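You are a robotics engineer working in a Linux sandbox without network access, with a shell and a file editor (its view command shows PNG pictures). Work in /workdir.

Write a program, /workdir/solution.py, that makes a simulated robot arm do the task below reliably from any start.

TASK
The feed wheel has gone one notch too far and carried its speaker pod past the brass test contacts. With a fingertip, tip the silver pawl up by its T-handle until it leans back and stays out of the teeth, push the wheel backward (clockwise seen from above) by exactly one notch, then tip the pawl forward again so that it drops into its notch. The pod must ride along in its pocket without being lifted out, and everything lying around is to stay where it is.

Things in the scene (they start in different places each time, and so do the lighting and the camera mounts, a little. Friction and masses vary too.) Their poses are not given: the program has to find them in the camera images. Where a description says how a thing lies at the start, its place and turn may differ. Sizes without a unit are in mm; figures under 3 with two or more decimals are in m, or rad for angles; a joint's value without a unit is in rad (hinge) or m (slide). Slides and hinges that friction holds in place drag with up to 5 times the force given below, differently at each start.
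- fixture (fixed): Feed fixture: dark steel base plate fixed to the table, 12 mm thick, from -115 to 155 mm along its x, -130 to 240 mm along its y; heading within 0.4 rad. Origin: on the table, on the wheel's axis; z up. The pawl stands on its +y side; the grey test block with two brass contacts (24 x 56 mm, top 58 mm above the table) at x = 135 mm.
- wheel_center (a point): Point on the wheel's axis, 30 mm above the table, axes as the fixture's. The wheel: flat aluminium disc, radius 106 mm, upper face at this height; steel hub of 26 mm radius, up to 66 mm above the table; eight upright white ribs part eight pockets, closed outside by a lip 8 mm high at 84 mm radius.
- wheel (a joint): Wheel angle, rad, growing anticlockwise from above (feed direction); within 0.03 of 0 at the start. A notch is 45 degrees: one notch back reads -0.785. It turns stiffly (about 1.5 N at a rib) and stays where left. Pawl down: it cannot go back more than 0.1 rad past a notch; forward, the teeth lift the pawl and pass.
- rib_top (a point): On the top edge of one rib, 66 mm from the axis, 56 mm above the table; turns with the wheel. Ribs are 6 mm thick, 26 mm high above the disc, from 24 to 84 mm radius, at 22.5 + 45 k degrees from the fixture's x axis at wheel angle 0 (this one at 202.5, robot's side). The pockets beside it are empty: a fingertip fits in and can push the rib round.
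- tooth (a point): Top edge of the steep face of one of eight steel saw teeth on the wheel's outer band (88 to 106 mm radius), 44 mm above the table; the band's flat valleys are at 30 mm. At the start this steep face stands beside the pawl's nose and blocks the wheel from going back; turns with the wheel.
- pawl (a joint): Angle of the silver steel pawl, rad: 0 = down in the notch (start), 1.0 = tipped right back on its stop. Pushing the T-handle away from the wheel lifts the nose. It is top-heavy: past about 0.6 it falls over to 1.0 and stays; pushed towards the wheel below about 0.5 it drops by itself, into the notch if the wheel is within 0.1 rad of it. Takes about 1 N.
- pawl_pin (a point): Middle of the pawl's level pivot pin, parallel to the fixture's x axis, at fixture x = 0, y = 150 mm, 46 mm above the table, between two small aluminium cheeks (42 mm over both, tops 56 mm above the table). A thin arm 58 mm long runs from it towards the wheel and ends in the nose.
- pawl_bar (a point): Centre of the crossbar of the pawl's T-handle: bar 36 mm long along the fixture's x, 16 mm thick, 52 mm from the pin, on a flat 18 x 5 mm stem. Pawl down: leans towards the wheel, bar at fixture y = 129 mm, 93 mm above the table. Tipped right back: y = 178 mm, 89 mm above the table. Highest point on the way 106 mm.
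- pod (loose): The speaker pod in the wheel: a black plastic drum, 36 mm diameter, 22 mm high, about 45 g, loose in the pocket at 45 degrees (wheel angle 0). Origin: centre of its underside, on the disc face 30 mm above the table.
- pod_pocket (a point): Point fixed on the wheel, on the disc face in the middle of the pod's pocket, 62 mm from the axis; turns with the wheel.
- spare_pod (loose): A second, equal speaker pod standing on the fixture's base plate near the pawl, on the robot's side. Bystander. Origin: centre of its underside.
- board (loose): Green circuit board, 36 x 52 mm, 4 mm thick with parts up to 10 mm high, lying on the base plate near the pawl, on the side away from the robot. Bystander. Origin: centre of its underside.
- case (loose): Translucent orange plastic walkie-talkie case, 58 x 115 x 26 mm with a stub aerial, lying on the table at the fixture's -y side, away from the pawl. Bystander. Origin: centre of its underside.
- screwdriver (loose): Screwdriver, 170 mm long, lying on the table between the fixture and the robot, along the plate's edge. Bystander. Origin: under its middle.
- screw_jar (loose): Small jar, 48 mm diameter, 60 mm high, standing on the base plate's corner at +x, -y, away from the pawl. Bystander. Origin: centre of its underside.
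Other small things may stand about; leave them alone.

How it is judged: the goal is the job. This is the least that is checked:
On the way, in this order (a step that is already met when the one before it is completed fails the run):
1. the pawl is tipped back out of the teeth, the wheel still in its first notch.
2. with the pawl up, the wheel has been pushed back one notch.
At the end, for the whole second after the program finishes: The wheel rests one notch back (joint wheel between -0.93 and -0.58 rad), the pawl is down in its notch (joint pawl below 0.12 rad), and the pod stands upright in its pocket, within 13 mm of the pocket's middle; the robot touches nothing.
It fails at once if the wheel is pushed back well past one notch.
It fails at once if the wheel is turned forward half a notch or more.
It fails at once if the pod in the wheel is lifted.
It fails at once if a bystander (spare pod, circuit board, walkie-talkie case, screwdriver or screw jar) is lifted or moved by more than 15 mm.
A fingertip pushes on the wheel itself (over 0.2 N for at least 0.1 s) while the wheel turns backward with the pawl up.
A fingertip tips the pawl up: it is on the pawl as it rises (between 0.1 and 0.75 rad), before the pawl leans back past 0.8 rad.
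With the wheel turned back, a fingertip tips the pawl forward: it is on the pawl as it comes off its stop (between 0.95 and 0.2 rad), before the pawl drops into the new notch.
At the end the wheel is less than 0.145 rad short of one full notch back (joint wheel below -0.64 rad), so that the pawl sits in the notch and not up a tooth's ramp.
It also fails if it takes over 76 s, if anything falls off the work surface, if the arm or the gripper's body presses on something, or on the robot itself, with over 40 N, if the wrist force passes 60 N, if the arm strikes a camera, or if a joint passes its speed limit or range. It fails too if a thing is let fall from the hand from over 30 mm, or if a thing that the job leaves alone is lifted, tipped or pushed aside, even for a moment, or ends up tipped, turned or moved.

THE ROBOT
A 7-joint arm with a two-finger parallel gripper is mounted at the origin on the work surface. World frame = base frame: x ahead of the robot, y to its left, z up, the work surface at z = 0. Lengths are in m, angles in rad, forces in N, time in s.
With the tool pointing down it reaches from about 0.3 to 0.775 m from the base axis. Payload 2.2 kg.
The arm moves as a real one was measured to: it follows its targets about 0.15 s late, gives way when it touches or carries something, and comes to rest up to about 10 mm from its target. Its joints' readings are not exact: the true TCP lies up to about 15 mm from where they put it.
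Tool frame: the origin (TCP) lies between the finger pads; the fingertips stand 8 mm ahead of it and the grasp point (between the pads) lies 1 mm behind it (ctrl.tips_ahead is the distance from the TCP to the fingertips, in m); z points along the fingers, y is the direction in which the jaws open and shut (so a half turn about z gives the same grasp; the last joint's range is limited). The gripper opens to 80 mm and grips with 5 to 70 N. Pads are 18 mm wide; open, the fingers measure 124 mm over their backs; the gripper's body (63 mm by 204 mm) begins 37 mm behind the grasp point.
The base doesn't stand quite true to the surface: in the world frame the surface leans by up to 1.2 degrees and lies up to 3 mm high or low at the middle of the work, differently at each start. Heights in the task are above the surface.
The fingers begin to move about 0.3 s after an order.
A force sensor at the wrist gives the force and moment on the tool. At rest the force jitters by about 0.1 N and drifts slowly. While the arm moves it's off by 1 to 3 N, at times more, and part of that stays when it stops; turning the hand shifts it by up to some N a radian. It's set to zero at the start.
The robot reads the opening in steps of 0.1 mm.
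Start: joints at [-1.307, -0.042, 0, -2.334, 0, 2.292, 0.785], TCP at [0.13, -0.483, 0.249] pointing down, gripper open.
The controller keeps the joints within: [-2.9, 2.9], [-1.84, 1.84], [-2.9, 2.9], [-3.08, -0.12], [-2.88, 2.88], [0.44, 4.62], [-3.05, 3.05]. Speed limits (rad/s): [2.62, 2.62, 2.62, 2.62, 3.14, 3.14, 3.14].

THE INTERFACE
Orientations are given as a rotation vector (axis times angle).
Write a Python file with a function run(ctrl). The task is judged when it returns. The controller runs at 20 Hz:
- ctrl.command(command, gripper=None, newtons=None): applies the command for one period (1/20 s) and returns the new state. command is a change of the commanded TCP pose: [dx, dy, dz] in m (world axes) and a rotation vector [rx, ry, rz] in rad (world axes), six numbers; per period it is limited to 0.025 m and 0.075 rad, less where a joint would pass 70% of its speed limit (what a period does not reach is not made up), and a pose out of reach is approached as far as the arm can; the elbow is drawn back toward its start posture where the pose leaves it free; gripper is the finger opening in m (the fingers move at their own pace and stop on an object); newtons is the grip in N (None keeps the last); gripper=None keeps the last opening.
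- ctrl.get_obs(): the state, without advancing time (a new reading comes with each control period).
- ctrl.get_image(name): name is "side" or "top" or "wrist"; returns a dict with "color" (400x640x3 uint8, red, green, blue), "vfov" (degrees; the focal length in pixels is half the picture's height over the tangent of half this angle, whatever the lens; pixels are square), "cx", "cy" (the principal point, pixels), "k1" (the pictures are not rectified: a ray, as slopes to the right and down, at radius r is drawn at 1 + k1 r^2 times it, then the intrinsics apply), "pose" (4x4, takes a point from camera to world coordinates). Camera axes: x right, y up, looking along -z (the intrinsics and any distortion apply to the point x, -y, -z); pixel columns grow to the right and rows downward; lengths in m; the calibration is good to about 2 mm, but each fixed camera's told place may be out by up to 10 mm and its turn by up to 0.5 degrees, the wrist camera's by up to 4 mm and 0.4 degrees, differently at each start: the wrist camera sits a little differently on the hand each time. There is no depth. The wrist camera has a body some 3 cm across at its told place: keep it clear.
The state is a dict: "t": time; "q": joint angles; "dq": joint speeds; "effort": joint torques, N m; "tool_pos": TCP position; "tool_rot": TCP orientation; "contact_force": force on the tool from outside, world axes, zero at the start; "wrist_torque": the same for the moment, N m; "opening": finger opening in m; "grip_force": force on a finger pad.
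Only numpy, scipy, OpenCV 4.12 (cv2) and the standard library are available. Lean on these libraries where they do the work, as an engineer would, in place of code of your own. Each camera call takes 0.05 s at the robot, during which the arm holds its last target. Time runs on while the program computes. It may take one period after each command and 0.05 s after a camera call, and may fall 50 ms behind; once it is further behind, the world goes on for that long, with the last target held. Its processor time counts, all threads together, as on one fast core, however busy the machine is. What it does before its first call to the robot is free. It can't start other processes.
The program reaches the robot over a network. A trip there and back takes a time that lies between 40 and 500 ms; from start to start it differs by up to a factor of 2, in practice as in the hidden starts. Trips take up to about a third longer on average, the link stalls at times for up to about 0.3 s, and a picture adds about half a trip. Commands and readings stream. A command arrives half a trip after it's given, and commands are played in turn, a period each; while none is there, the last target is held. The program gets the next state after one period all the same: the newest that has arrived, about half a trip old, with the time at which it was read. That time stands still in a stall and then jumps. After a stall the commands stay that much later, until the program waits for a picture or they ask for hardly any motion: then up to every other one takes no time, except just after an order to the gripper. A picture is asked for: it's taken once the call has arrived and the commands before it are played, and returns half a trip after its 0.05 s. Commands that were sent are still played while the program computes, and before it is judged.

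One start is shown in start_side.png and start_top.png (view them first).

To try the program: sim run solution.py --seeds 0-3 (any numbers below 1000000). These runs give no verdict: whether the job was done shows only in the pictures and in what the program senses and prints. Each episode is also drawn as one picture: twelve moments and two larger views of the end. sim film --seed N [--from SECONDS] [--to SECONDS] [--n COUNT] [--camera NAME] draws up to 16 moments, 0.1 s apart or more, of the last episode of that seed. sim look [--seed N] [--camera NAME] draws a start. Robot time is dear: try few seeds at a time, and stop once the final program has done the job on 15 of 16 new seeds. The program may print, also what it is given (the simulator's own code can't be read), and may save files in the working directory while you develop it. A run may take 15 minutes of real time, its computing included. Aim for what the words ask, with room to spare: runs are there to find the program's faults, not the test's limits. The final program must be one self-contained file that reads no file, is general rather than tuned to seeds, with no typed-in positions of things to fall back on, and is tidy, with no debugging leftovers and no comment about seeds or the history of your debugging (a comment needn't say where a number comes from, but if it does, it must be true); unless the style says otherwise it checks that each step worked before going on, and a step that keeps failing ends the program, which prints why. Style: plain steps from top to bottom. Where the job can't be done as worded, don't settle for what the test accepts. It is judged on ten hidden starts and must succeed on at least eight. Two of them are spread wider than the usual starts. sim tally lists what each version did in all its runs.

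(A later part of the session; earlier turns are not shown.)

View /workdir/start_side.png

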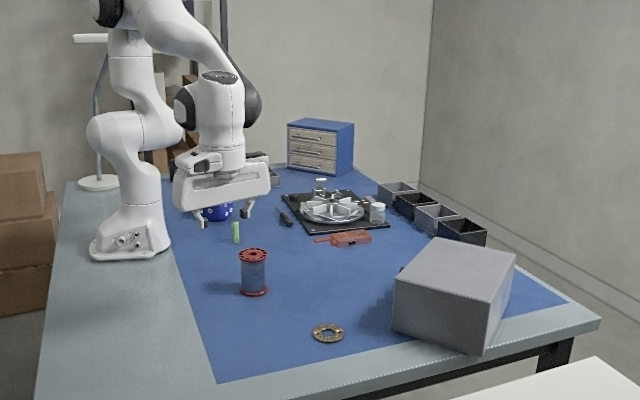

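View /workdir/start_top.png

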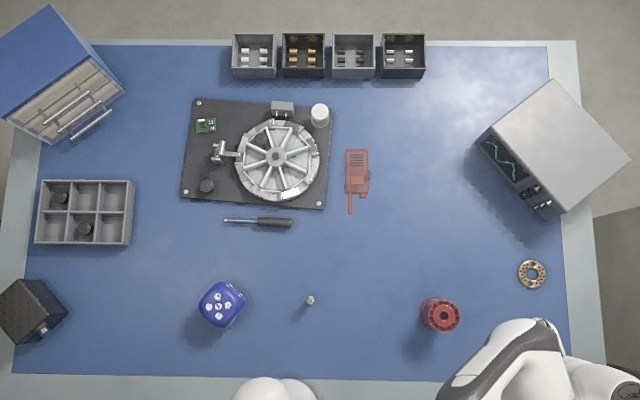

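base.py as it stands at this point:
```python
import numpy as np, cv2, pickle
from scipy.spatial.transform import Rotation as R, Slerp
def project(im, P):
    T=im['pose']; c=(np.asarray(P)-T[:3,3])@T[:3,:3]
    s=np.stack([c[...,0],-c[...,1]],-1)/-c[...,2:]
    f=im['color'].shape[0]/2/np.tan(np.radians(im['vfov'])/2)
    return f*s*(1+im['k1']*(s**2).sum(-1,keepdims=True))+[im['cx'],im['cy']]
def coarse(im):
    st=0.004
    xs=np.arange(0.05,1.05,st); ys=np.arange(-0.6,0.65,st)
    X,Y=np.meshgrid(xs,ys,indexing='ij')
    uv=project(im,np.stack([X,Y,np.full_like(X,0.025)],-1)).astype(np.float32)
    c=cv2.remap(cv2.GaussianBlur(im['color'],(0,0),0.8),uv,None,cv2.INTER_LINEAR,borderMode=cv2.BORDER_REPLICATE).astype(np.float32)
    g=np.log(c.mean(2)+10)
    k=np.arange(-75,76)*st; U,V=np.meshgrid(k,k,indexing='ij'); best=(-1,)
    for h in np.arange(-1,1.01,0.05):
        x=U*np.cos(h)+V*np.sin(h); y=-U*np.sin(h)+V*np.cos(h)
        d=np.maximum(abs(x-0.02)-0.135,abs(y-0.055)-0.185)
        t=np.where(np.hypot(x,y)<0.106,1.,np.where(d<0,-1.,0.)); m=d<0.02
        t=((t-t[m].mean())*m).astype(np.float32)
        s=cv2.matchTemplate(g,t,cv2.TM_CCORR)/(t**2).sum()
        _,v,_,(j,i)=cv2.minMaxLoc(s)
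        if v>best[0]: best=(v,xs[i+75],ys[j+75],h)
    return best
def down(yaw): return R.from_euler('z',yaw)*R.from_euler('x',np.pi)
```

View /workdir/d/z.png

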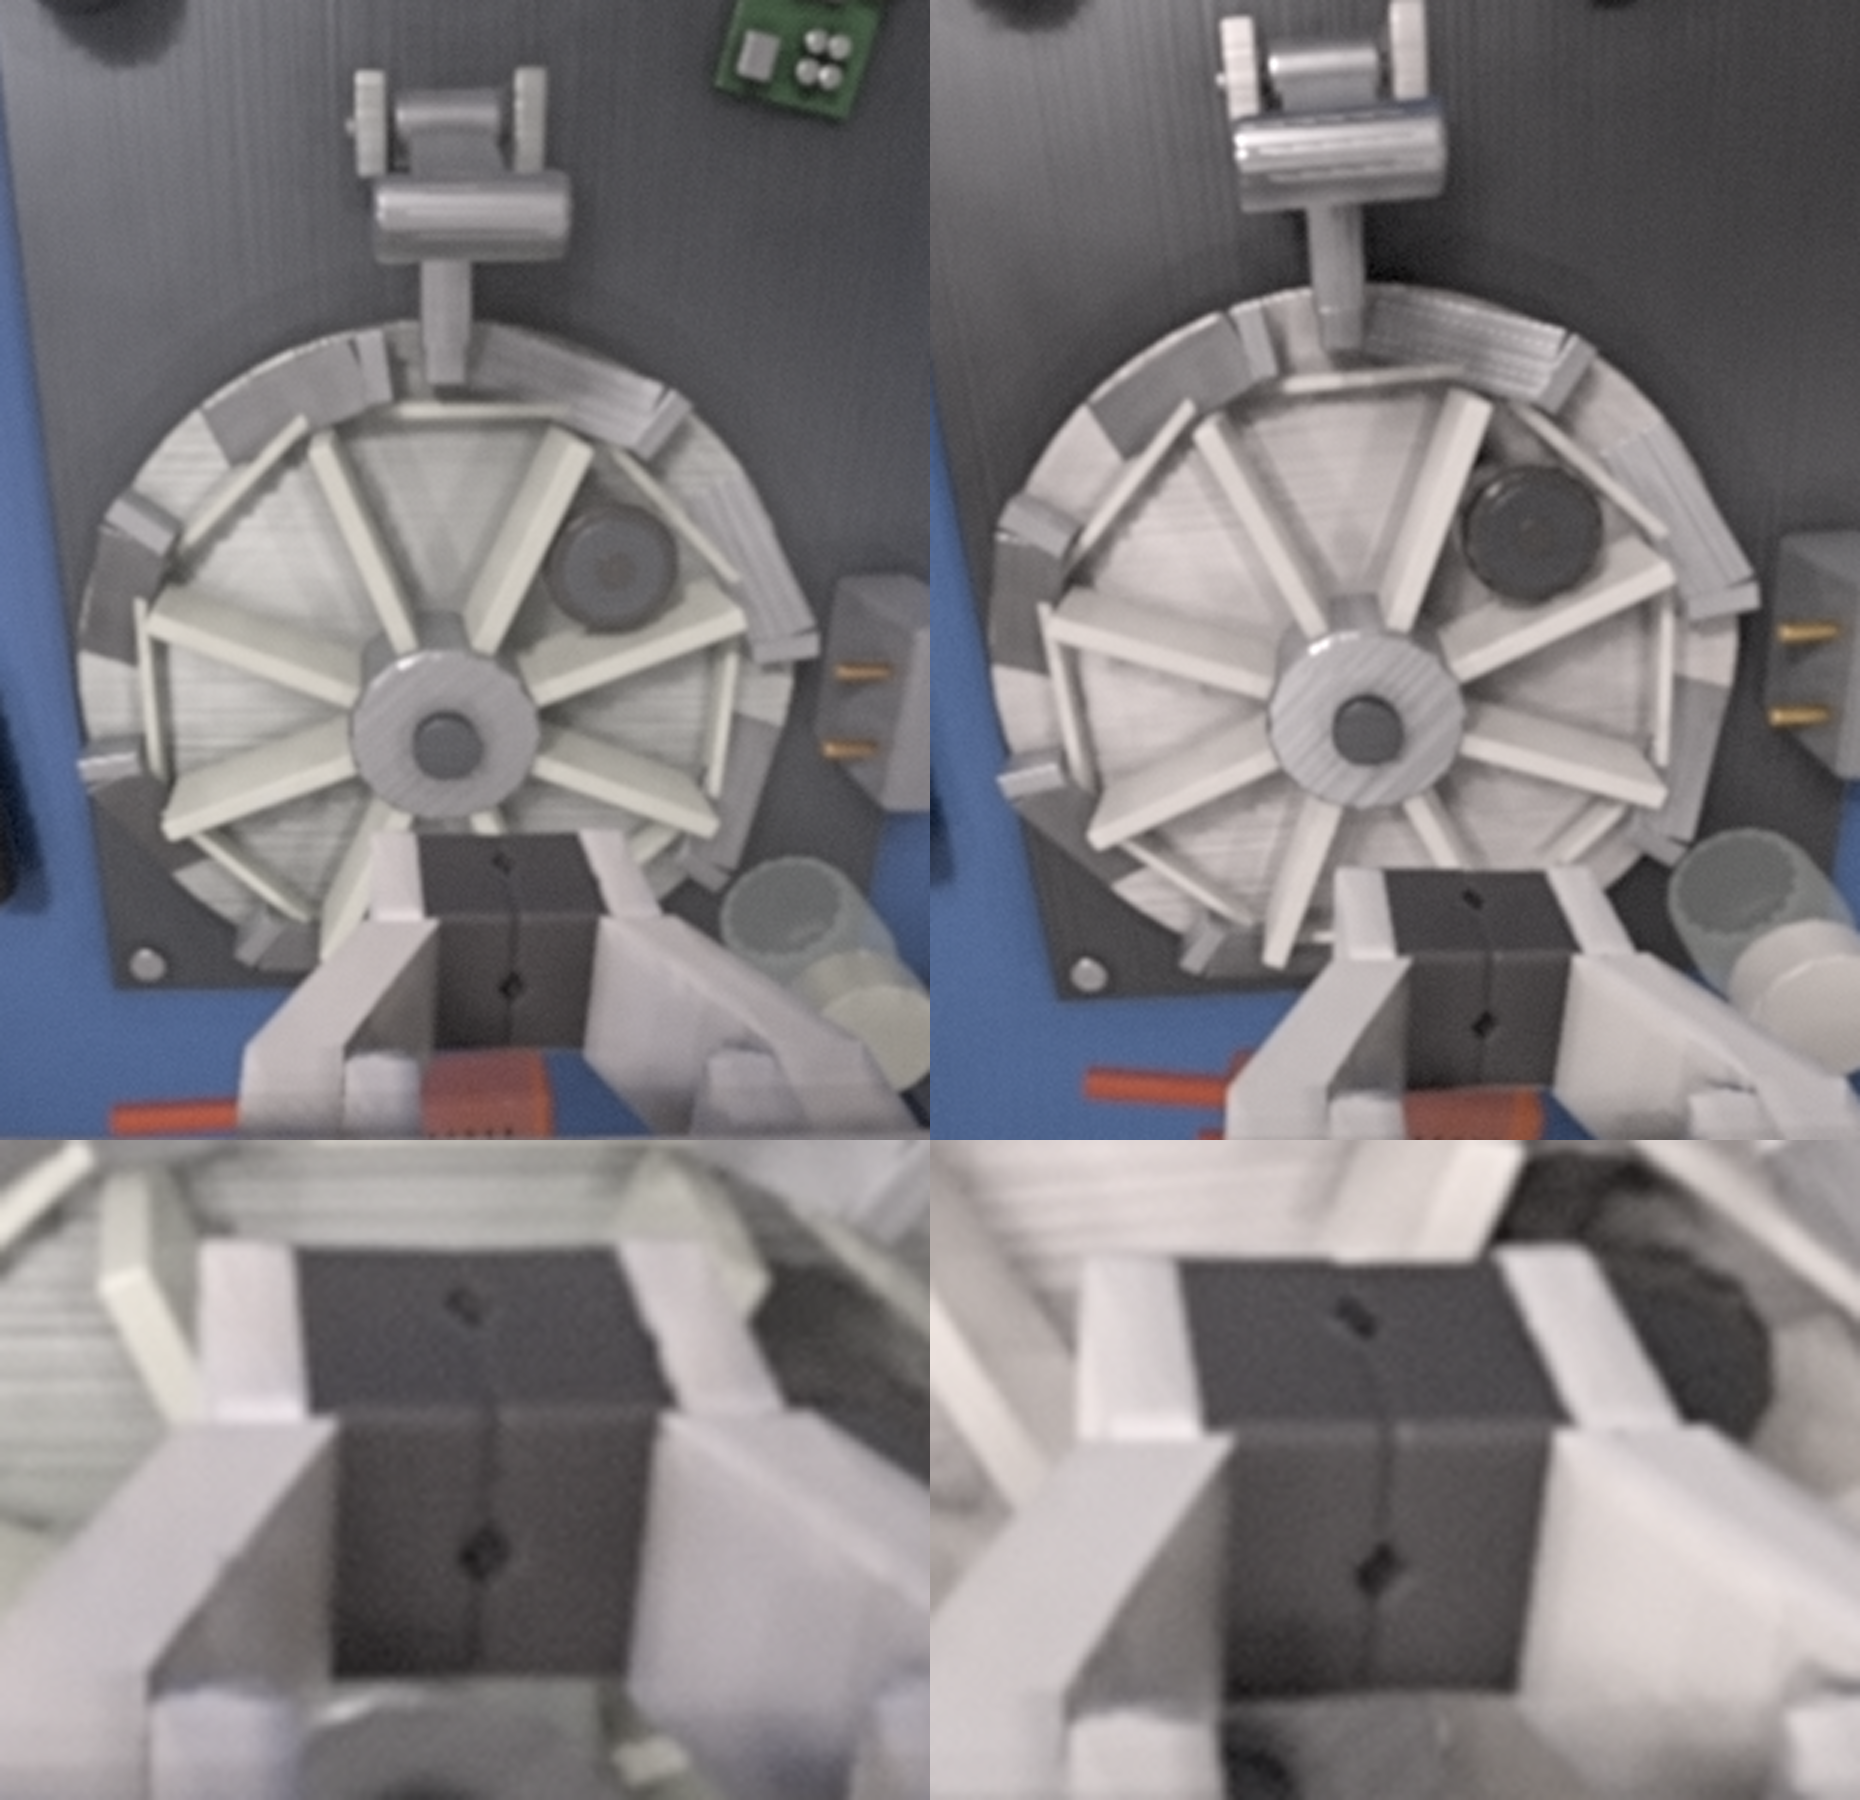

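```bash
cd /workdir; cat > fit.py <<'E'
from base import *
from scipy.optimize import least_squares
from scipy.ndimage import map_coordinates
import time,glob
np.set_printoptions(precision=4,suppress=True,linewidth=200)
def M(v):
    T=np.eye(4); T[:3,:3]=R.from_rotvec(v[3:6]).as_matrix(); T[:3,3]=v[:3]; return T
def ap(T,P): return P@T[:3,:3].T+T[:3,3]
def rz(a): return M(np.r_[0,0,0,0,0,a])
def seg(a,b,n,out):
    P=np.linspace(a,b,n); return np.hstack([P,np.tile(out,(n,1))])
def box(x0,x1,y0,y1,z,nx,ny,m=0.002):
    return np.vstack([seg((x0+m,y0,z),(x1-m,y0,z),nx,(0,-1,0)),seg((x0+m,y1,z),(x1-m,y1,z),nx,(0,1,0)),seg((x0,y0+m,z),(x0,y1-m,z),ny,(-1,0,0)),seg((x1,y0+m,z),(x1,y1-m,z),ny,(1,0,0))])
def circ(r,z,n):
    a=np.arange(n)*2*np.pi/n; o=np.c_[np.cos(a),np.sin(a),0*a]; return np.hstack([o*r+[0,0,z],o])
def turn(E,a): T=rz(a); return np.hstack([ap(T,E[:,:3]),ap(T,E[:,3:])])
PLATE=box(-.115,.155,-.13,.24,.012,25,35,.008)
RIM=circ(.106,.03,64)
rib=np.vstack([seg((.034,.003,.056),(.08,.003,.056),8,(0,1,0)),seg((.034,-.003,.056),(.08,-.003,.056),8,(0,-1,0)),seg((.084,-.001,.056),(.084,.001,.056),2,(1,0,0))])
RIBS=np.vstack([turn(rib,np.pi/8+k*np.pi/4) for k in range(8)])
HUB=circ(.026,.066,32)
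CH=np.vstack([box(.015,.021,.138,.162,.056,2,5),box(-.021,-.015,.138,.162,.056,2,5)])
def find(im,ch,E,T,reach,pol):
    uv=project(im,ap(T,E[:,:3]))
    tan=np.cross([0,0,1],E[:,3:]); t=project(im,ap(T,E[:,:3]+1e-3*tan))-uv; t/=np.linalg.norm(t,axis=1,keepdims=True)
    n=np.c_[t[:,1],-t[:,0]]; n*=np.sign(((project(im,ap(T,E[:,:3]+1e-3*E[:,3:]))-uv)*n).sum(1))[:,None]
    s=np.arange(-reach-1,reach+1.01,.25)
    q=(uv[:,None]+s[:,None]*n[:,None]).astype(np.float32)
    pr=sum(cv2.remap(ch,q+np.float32(k*t[:,None]),None,cv2.INTER_CUBIC) for k in(-1.5,0,1.5))/3
    g=pr[:,:-8]-pr[:,8:]
    if pol==0:g=abs(g)
    k=g.argmax(1); st=g.max(1)
    ok=(st>4)&(k>0)&(k<g.shape[1]-1)&(uv[:,0]>8)&(uv[:,0]<632)&(uv[:,1]>8)&(uv[:,1]<375)&~((uv[:,1]>280)&(abs(uv[:,0]-390)<70+(uv[:,1]-280)*.8))
    return ok,uv+s[4:-4][k][:,None]*n,n
def fit(im,T0,w=0,reaches=(10,6,3,2)):
    c=cv2.GaussianBlur(im['color'].astype(np.float32),(0,0),.7); g=c.mean(2); b=-(c[...,2]-c[...,0])/(g+10)*60
    x=np.r_[np.zeros(6),w]
    for reach in reaches:
        T=T0@M(x); O=[]
        for E,ch,pol,rot in((PLATE,b,1,0),(RIM,g,1,0),(RIBS,g,1,1),(HUB,g,0,0),(CH,g,1,0)):
            ok,uv,n=find(im,ch,E,T@rz(x[6]*rot),reach,pol); O.append((E[ok,:3],uv[ok],n[ok],rot))
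        def res(x,split=False):
            T=T0@M(x); r=[((project(im,ap(T@rz(x[6]*rot),P))-uv)*n).sum(1) for P,uv,n,rot in O]
            return r if split else np.concatenate(r)
        x=least_squares(res,x,loss='cauchy',f_scale=reach/4,x_scale=[.001]*3+[.01]*4,max_nfev=10).x
    return T0@M(x),x[6],res(x,True),O
if __name__=='__main__':
  for k,f in enumerate(sorted(glob.glob('d/q*.pkl'))):
    D=pickle.load(open(f,'rb')); x,y,h=D['c']; T=M(np.r_[x,y,0,0,0,h]); out=[]
    print(D['c'])
    for i,(im,o) in enumerate(D['V']):
        t=time.time(); T,w,r,O=fit(im,T,0,(20,14,10,6,3,2) if i<5 else (10,6,3,2))
        print(i,T[:3,3]*1e3,ap(T,np.array([0,0,.056]))*1e3,R.from_matrix(T[:3,:3]).as_euler('xyz'),round(w,3),[(len(a),round(float(np.median(a)),2),int((abs(a)<1).sum())) for a in r],round(time.time()-t,2))
        I=cv2.resize(im['color'][...,::-1],None,fx=1.5,fy=1.5)
        for E in (PLATE,RIM,turn(RIBS,w),HUB,CH):
            for p in project(im,ap(T,E[:,:3])):
                if abs(p).max()<2000: cv2.circle(I,tuple(int(v) for v in (p*1.5+.25)*8),8,(0,0,255),-1,cv2.LINE_AA,3)
        out.append(I)
    cv2.imwrite('d/m%d.png'%k,np.vstack([np.hstack(out[i:i+2]) for i in range(0,8,2)]))
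    im,o=D['V'][0]; print(np.linalg.inv(M(np.r_[o['tool_pos'],o['tool_rot']]))@im['pose'])
E
python3 fit.py
```

View /workdir/d/m0.png

```text
(np.float64(0.5860000000000005), np.float64(0.12000000000000066), np.float64(0.5500000000000014))
0 [601.0484 100.5852   5.2163] [600.7301 101.3192  61.2106] [-0.0141  0.0022  0.5609] -0.012 [(75, 0.18, 69), (48, -0.52, 37), (137, -0.02, 135), (18, 0.25, 11), (24, 0.23, 19)] 0.18
1 [604.4113  96.6596   4.2604] [604.0347  97.6154  60.251 ] [-0.018   0.0034  0.5613] -0.013 [(63, 0.15, 63), (42, -1.01, 19), (132, -0.19, 124), (16, 0.42, 9), (25, -0.05, 24)] 0.18
2 [603.1916  98.7149   4.4196] [602.8059  99.4246  60.4138] [-0.0144  0.0009  0.5638] -0.012 [(52, 0.14, 50), (35, -1.12, 15), (99, -0.16, 95), (11, 0.31, 10), (23, 0.18, 18)] 0.18
3 [599.6898 102.8265   5.6397] [599.5207 103.4559  61.636 ] [-0.0111  0.0034  0.5631] -0.012 [(63, 0.01, 57), (38, -0.27, 30), (135, 0.01, 133), (19, -0.25, 13), (22, 0.24, 15)] 0.15
4 [602.9127 102.1191   6.0269] [602.3548 102.8229  62.0197] [-0.0159 -0.0017  0.5622] 0.008 [(73, 0.01, 64), (25, 0.01, 21), (7, -0.16, 6), (0, nan, 0), (24, 0.25, 17)] 0.13
5 [601.4029 100.4837   4.1086] [601.109  101.0766  60.1047] [-0.0117  0.0013  0.568 ] -0.015 [(31, 0.54, 26), (32, -0.57, 25), (116, -0.03, 114), (14, -0.47, 10), (0, nan, 0)] 0.08
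6 [599.3303 102.8667   5.098 ] [599.0379 103.5089  61.0935] [-0.0125  0.0017  0.5611] -0.007 [(20, 0.58, 12), (23, -0.25, 20), (91, 0.06, 90), (11, -1.08, 4), (0, nan, 0)] 0.08
7 [601.2385 100.427    5.398 ] [600.8853 101.4471  61.3876] [-0.0188  0.0043  0.5595] -0.007 [(40, 0.25, 29), (31, -0.23, 30), (89, -0.11, 88), (15, -0.01, 10), (0, nan, 0)] 0.12
[[-0.0003  0.9449  0.3273  0.07  ]
 [ 1.     -0.0002  0.0015 -0.0189]
 [ 0.0015  0.3273 -0.9449 -0.084 ]
 [ 0.      0.      0.      1.    ]]
(np.float64(0.5820000000000005), np.float64(-0.0039999999999994484), np.float64(0.05000000000000093))
0 [580.0367 -15.5004  10.1074] [579.0834 -15.3826  66.0992] [-0.0042 -0.0166  0.1241] 0.018 [(86, 0.18, 78), (47, -0.57, 36), (133, -0.05, 129), (20, 0.54, 14), (26, 0.04, 21)] 0.17
1 [584.5953 -17.6383  10.3869] [583.7384 -16.68    66.3721] [-0.0189 -0.013   0.1265] 0.016 [(59, 0.51, 49), (46, -0.75, 32), (126, -0.12, 122), (19, 0.56, 8), (24, -0.62, 18)] 0.17
2 [583.7932 -15.3113  10.8701] [583.1181 -14.3997  66.8586] [-0.0177 -0.0099  0.1256] 0.019 [(44, 0.87, 26), (38, -0.58, 33), (111, 0.0, 110), (19, -0.2, 11), (15, -0.02, 9)] 0.17
3 [579.4096 -13.308   10.8612] [578.5132 -13.3669  66.854 ] [-0.001  -0.016   0.1257] 0.019 [(55, 0.05, 51), (41, -0.5, 34), (141, 0.0, 128), (18, -0.73, 10), (21, 0.03, 11)] 0.15
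4 [584.9349 -12.2918  11.547 ] [584.2608 -11.6789  67.5396] [-0.0124 -0.0106  0.1259] 0.031 [(44, 0.18, 29), (27, -0.04, 22), (17, 0.26, 12), (0, nan, 0), (21, -0.26, 18)] 0.16
5 [583.1473 -11.6266   9.2349] [582.3664 -11.5073  65.2293] [-0.004  -0.0135  0.1351] 0.013 [(29, 0.49, 18), (25, -0.43, 17), (125, 0.01, 120), (18, 0.24, 12), (0, nan, 0)] 0.12
6 [582.1145 -11.1539  10.4172] [581.1855 -11.1946  66.4094] [-0.0014 -0.0166  0.1254] 0.023 [(21, 0.43, 13), (18, -0.26, 15), (92, 0.17, 87), (10, -0.92, 5), (0, nan, 0)] 0.11
7 [582.9335 -13.0765  10.7904] [582.4032 -12.5799  66.7857] [-0.01   -0.0083  0.1218] 0.023 [(26, 0.12, 20), (35, -0.19, 30), (107, 0.04, 104), (16, 0.22, 9), (0, nan, 0)] 0.12
[[ 0.0006  0.9447  0.3278  0.07  ]
 [ 1.     -0.001   0.001  -0.0189]
 [ 0.0013  0.3278 -0.9447 -0.0839]
 [ 0.      0.      0.      1.    ]]
numpy/_core/fromnumeric.py:3860: RuntimeWarning: Mean of empty slice.
  return _methods._mean(a, axis=axis, dtype=dtype,
numpy/_core/_methods.py:144: RuntimeWarning: invalid value encountered in scalar divide
  ret = ret.dtype.type(ret / rcount)
```

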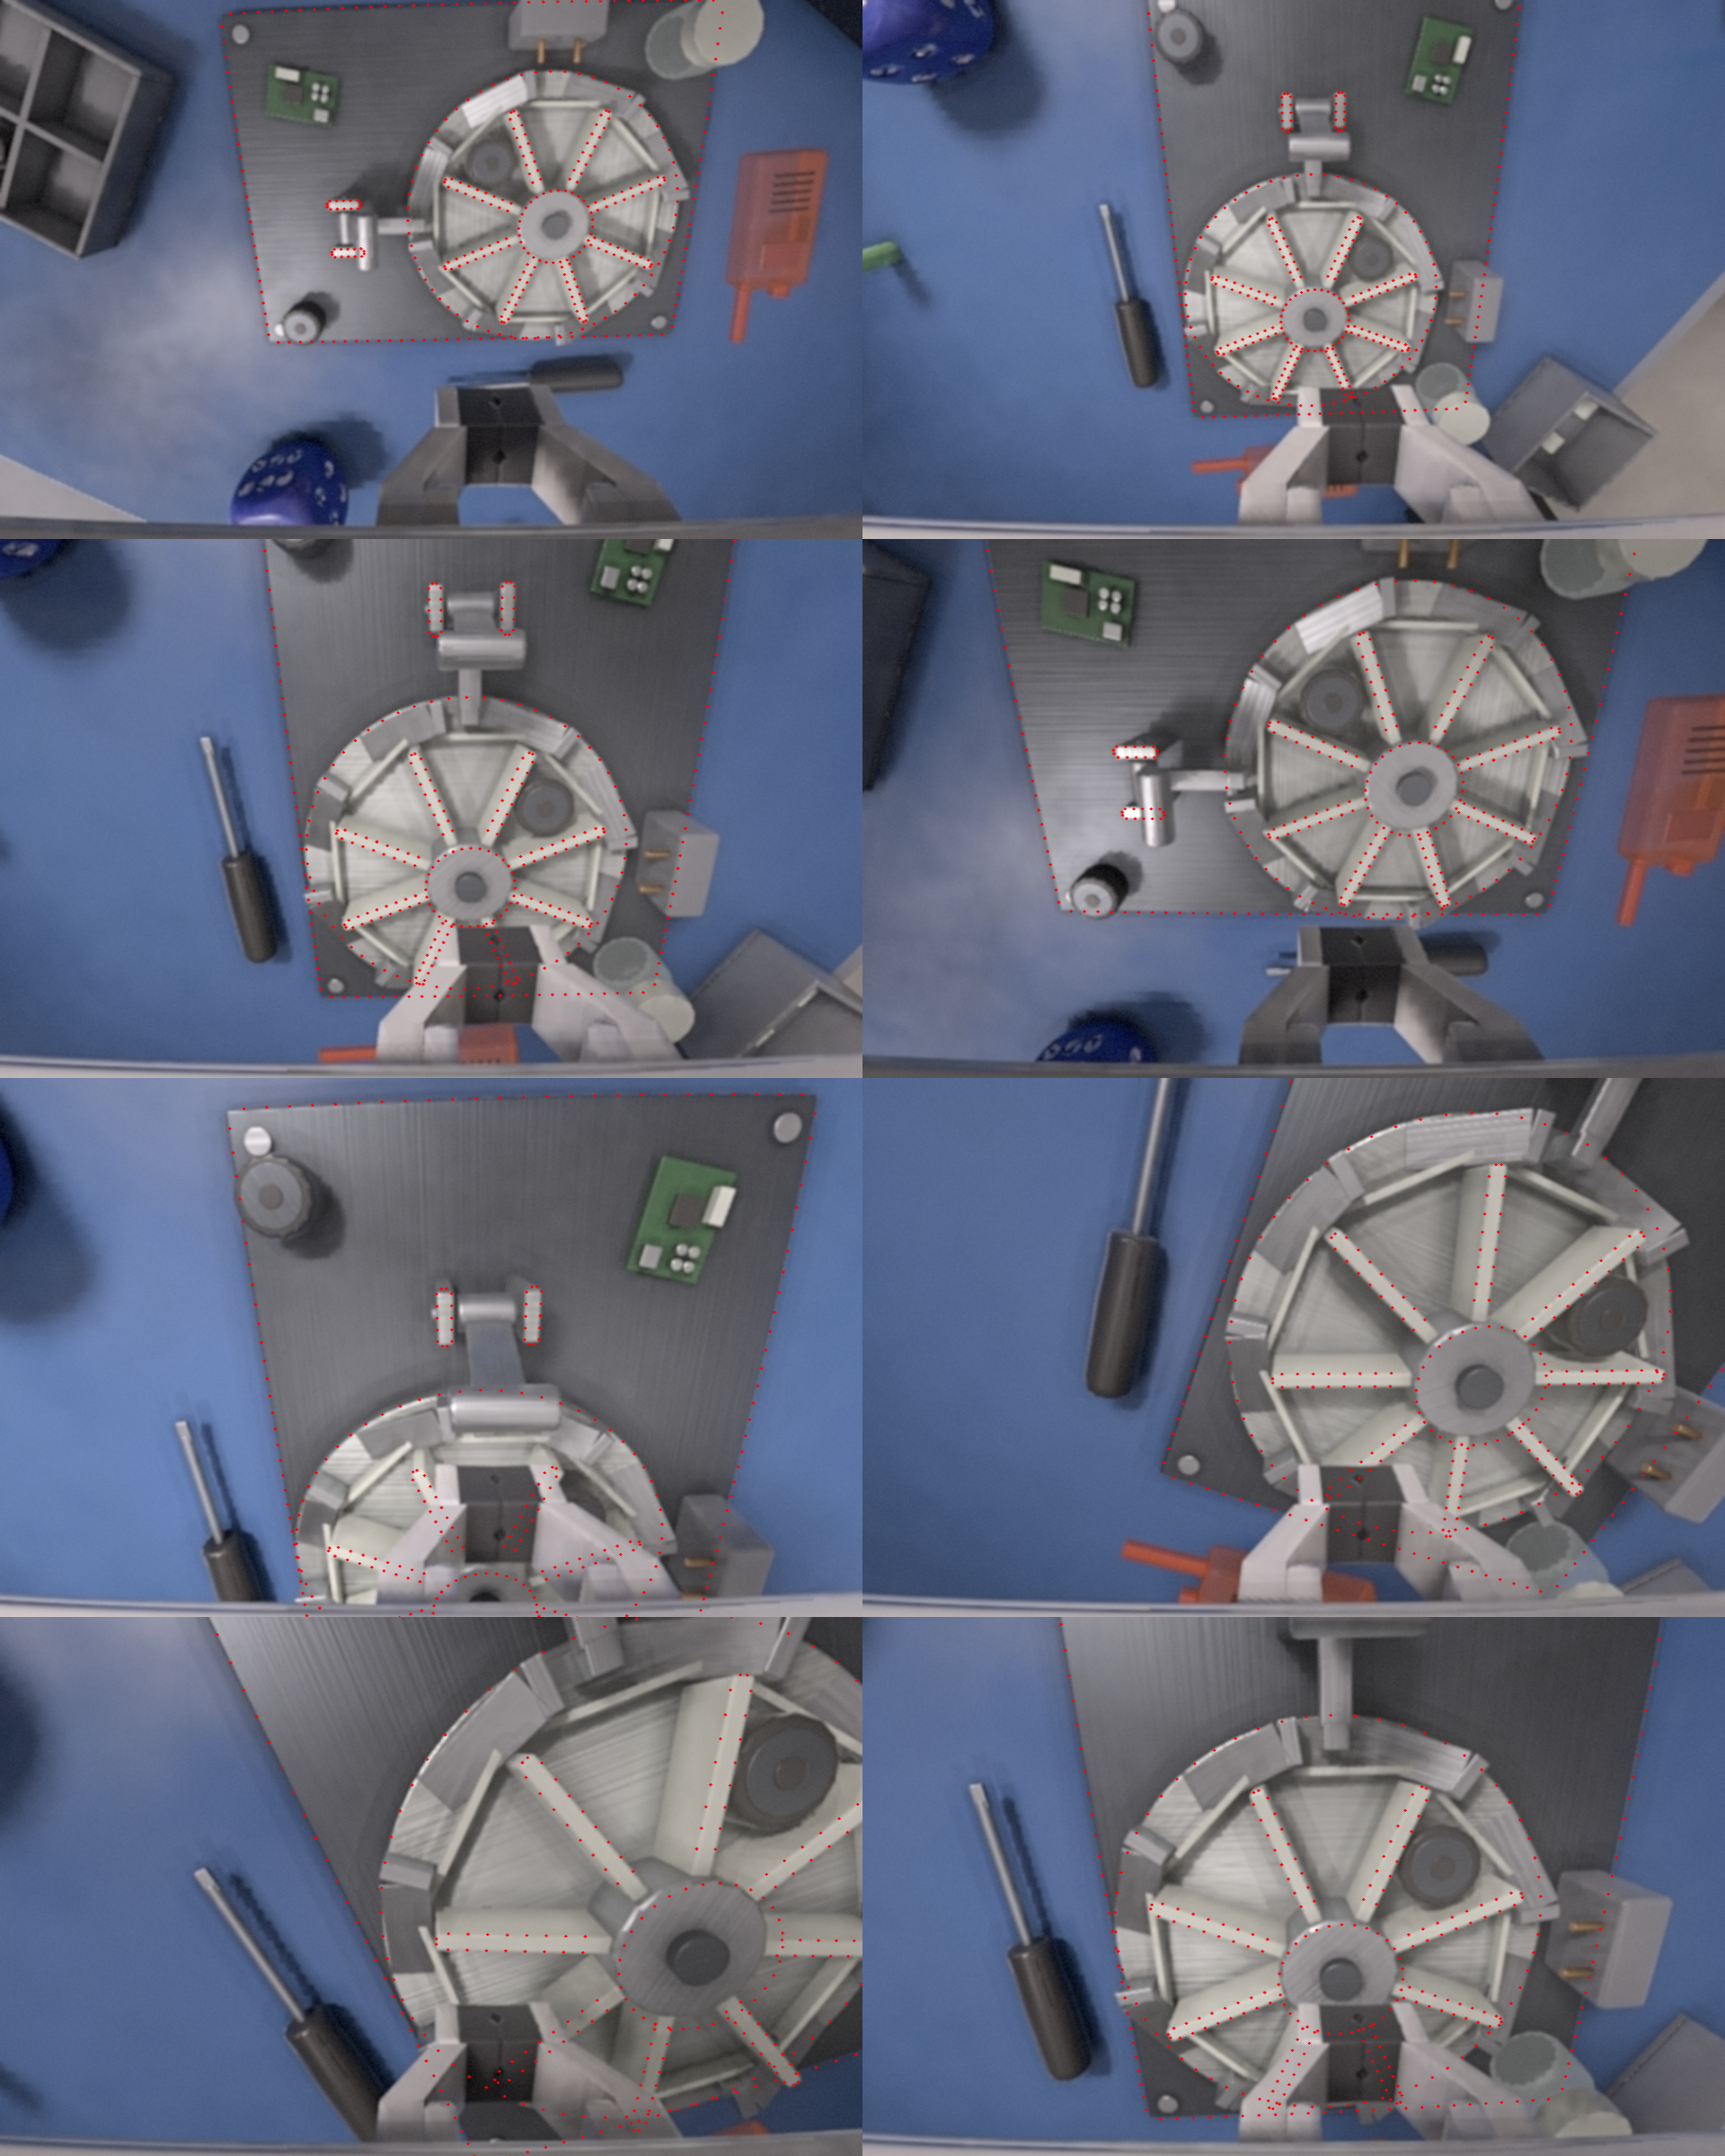

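```bash
cd /workdir; cat > ba.py <<'E'
from fit import *
for k,f in enumerate(sorted(glob.glob('d/q*.pkl'))):
    D=pickle.load(open(f,'rb')); x,y,h=D['c']; T=M(np.r_[x,y,0,0,0,h]); OO=[];TT=[]
    im,o=D['V'][0]; C=np.linalg.inv(M(np.r_[o['tool_pos'],o['tool_rot']]))@im['pose']
    for i,(im,o) in enumerate(D['V']):
        T,w,r,O=fit(im,T,0,(20,14,10,6,3,2) if i<5 else (10,6,3,2)); OO.append(O);TT.append(T)
    for use in ([0,1],[2,3],[0,2],[0,1,2,3],range(8)):
        def cam(im,x): return dict(im,pose=im['pose']@M(x[7:13]))
        def res(x):
            r=[]
            for i in use:
                im=cam(D['V'][i][0],x)
                r+=[((project(im,ap(T@M(x)@rz(x[6]*rot),P))-uv)*n).sum(1) for j,(P,uv,n,rot) in enumerate(OO[i]) if j!=3]
            return np.concatenate(r+[x[7:10]/.002,x[10:13]/.003])
        s=least_squares(res,np.zeros(13),loss='soft_l1',x_scale='jac'); x=s.x
        Cc=C@M(x[7:13])
        print(list(use),(T@M(x))[:3,3]*1e3,'mount',(Cc-C)[:3,3]*1e3,x[10:],np.median(abs(s.fun)))
    for i,(im,o) in enumerate(D['V']):
        print((im['pose']@M(x[7:13])@np.linalg.inv(im['pose'])@TT[i])[:3,3]*1e3)
    # back-project pad corners on plane tool x=0.009
    px=[[(298,1247),(620,1243),(310,1413),(668,1410)],[(1178-930,1262),(1500-930,1258),(1205-930,1428),(1565-930,1425)]][k]
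    im=dict(D['V'][4][0],pose=Cc)
    for u,v in px:
        uv=np.array([(u+.5)/6-.5+[290,310][k],(v-1140+.5)/6-.5+270])
        print(uv,least_squares(lambda p:project(im,np.r_[.009,p])-uv,[0,0]).x*1e3)
E
python3 ba.py 2>/dev/null
```

```text
[0, 1] [604.1665 100.26     4.899 ] mount [2.2181 1.2926 0.1917] [ 0.0012 -0.0014 -0.0002] 0.3169512762109121
[2, 3] [603.0768 102.4767   5.0346] mount [2.2575 1.5495 0.2269] [ 0.0018 -0.0017 -0.0002] 0.3180361778748768
[0, 2] [602.7836 100.5342   4.8864] mount [1.3111 0.828  0.0657] [ 0.0006 -0.      0.0002] 0.3012515310836089
[0, 1, 2, 3] [598.5214  98.0653 -35.3261] mount [ 1.5163 10.1676 39.4398] [ 0.0092  0.0365 -0.0926] 0.5370243238138023
[0, 1, 2, 3, 4, 5, 6, 7] [601.6827 101.5852  10.1553] mount [-1.8536  3.5135 -6.6145] [ 0.0168  0.0095 -0.0184] 0.7345659062588195
[603.3226 100.7132  10.4626]
[602.0863  99.6256   8.4131]
[602.1959 100.7882   8.8886]
[601.6982 102.4581  11.008 ]
[601.4131 102.5643   9.3319]
[602.1715 101.8094   9.2913]
[601.1285 102.5496  10.3273]
[601.2604 102.0155  10.3937]
[339.25   287.4167] [-9.2511 -5.33  ]
[392.9167 286.75  ] [ 8.2341 -5.5088]
[341.25   315.0833] [ -9.594  -18.7086]
[400.9167 314.5833] [  7.3756 -18.9752]
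[0, 1] [583.1182 -14.1966  10.2827] mount [ 2.3041 -3.6003  0.2265] [ 0.002  -0.0067 -0.0013] 0.3007949692515217
[2, 3] [582.5142 -11.8259  10.5316] mount [ 2.1836 -3.6746  0.1965] [ 0.0038 -0.0086 -0.0013] 0.32329992980128364
[0, 2] [581.6292 -13.8277  10.5345] mount [ 1.1624 -4.1529  0.0939] [ 0.0009 -0.0071 -0.0012] 0.299264624762678
[0, 1, 2, 3] [577.2999 -12.8339 -37.9494] mount [ 3.2848  6.5985 47.9885] [ 0.0073  0.0374 -0.1171] 0.4133708276262804
[0, 1, 2, 3, 4, 5, 6, 7] [581.1342 -11.7699  14.1987] mount [-0.1609  0.0242 -4.9889] [ 0.0127  0.0085 -0.0189] 0.788498588452255
[582.3878 -13.2501  14.0579]
[581.1413 -13.8384  13.6346]
[581.0395 -12.6023  14.4816]
[581.5143 -11.2147  14.8251]
[580.8763 -10.5047  14.3081]
[581.6412 -11.391   13.4926]
[580.9997 -10.3183  14.6139]
[580.7763 -11.0456  14.7065]
[350.9167 289.9167] [-8.6929 -3.6087]
[404.5833 289.25  ] [ 8.929  -3.8137]
[355.4167 317.5833] [ -8.7917 -16.8707]
[415.4167 317.0833] [  8.448  -17.1789]
```

```bash
cd /workdir; python3 -c "
import cv2,numpy as np,pickle
o=[]
for f in ('274236','276875'):
    a=pickle.load(open('d/p%s.pkl'%f,'rb'))['wrist'][0]['color'][...,::-1]
    D=pickle.load(open('d/q%s.pkl'%f,'rb'));b=D['V'][0][0]['color'][...,::-1];print(D['V'][0][1]['opening'])
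    z=lambda m,x:cv2.resize(m[275:375,x:x+100],None,fx=6,fy=6,interpolation=cv2.INTER_CUBIC)
    o.append(np.hstack([z(a,190),z(a,470),z(b,330)]))
cv2.imwrite('d/z.png',np.vstack(o))"
```

View /workdir/d/z.png

```text
0.000412
0.000412
```

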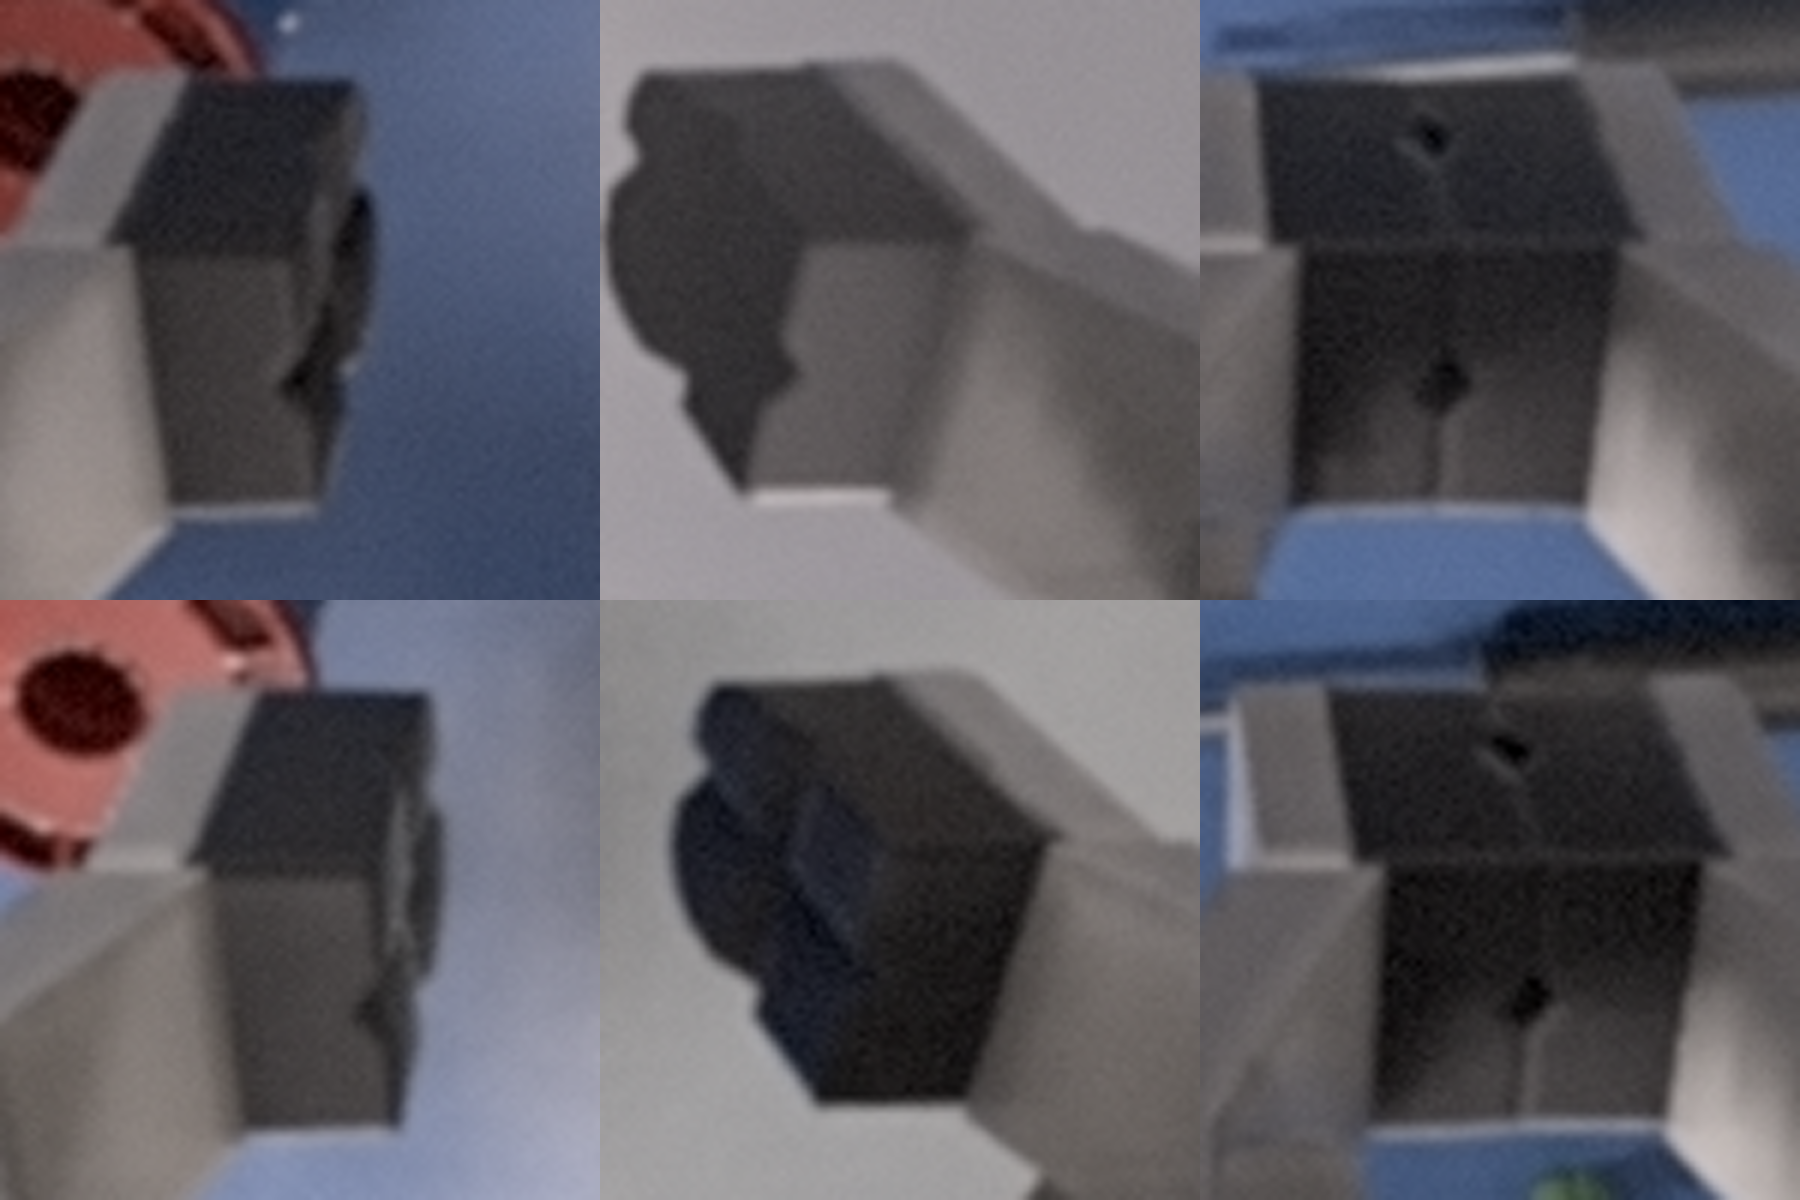

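```bash
cd /workdir; cat > tri.py <<'E'
from fit import *
pts={'274236':dict(A=[(186,76),(805,68),(1256,80),(1576,68)],B=[(110,243),(982,228),(1272,245),(1646,240)],C=[(168,512),(890,494),(1292,508),(1586,505)]),
'276875':dict(A=[(256,690),(878,678),(1325,690),(1646,680)],B=[(188,862),(1060,838),(1355,860),(1731,852)],C=[(244,1128),(968,1102),(1370,1126),(1665,1118)])}
for k,(f,P) in enumerate(pts.items()):
    im,o=pickle.load(open('d/p%s.pkl'%f,'rb'))['wrist']; C=np.linalg.inv(M(np.r_[o['tool_pos'],o['tool_rot']]))@im['pose']; im=dict(im,pose=C)
    for n,px in P.items():
        uv=np.array([((u%600+.5)/6-.5+[190,470,330][u//600],(v%600+.5)/6-.5+275) for u,v in px])
        def res(x): return (project(im,np.array([[x[0],x[1]+s*(x[3]+h),x[2]] for h in(.04,0) for s in(-1,1)]))-uv).ravel()
        s=least_squares(res,np.zeros(4)); print(f,n,s.x*1e3,abs(s.fun).max())
E
python3 tri.py
```

```text
274236 A [ 6.5325 -1.8655  4.9166  9.1946] 1.166469794626778
274236 B [ 6.9442 -1.6236 -9.5329  9.3622] 0.39915420527563583
274236 C [ -9.1835  -1.806  -10.8966   7.7176] 0.8632780068036823
276875 A [6.0987 2.1759 4.395  9.2096] 0.9853619808113194
276875 B [ 6.3335  2.4859 -9.882   9.4225] 1.0115719228667217
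276875 C [ -9.6658   2.2832 -11.3867   7.7384] 0.969937066850548
```

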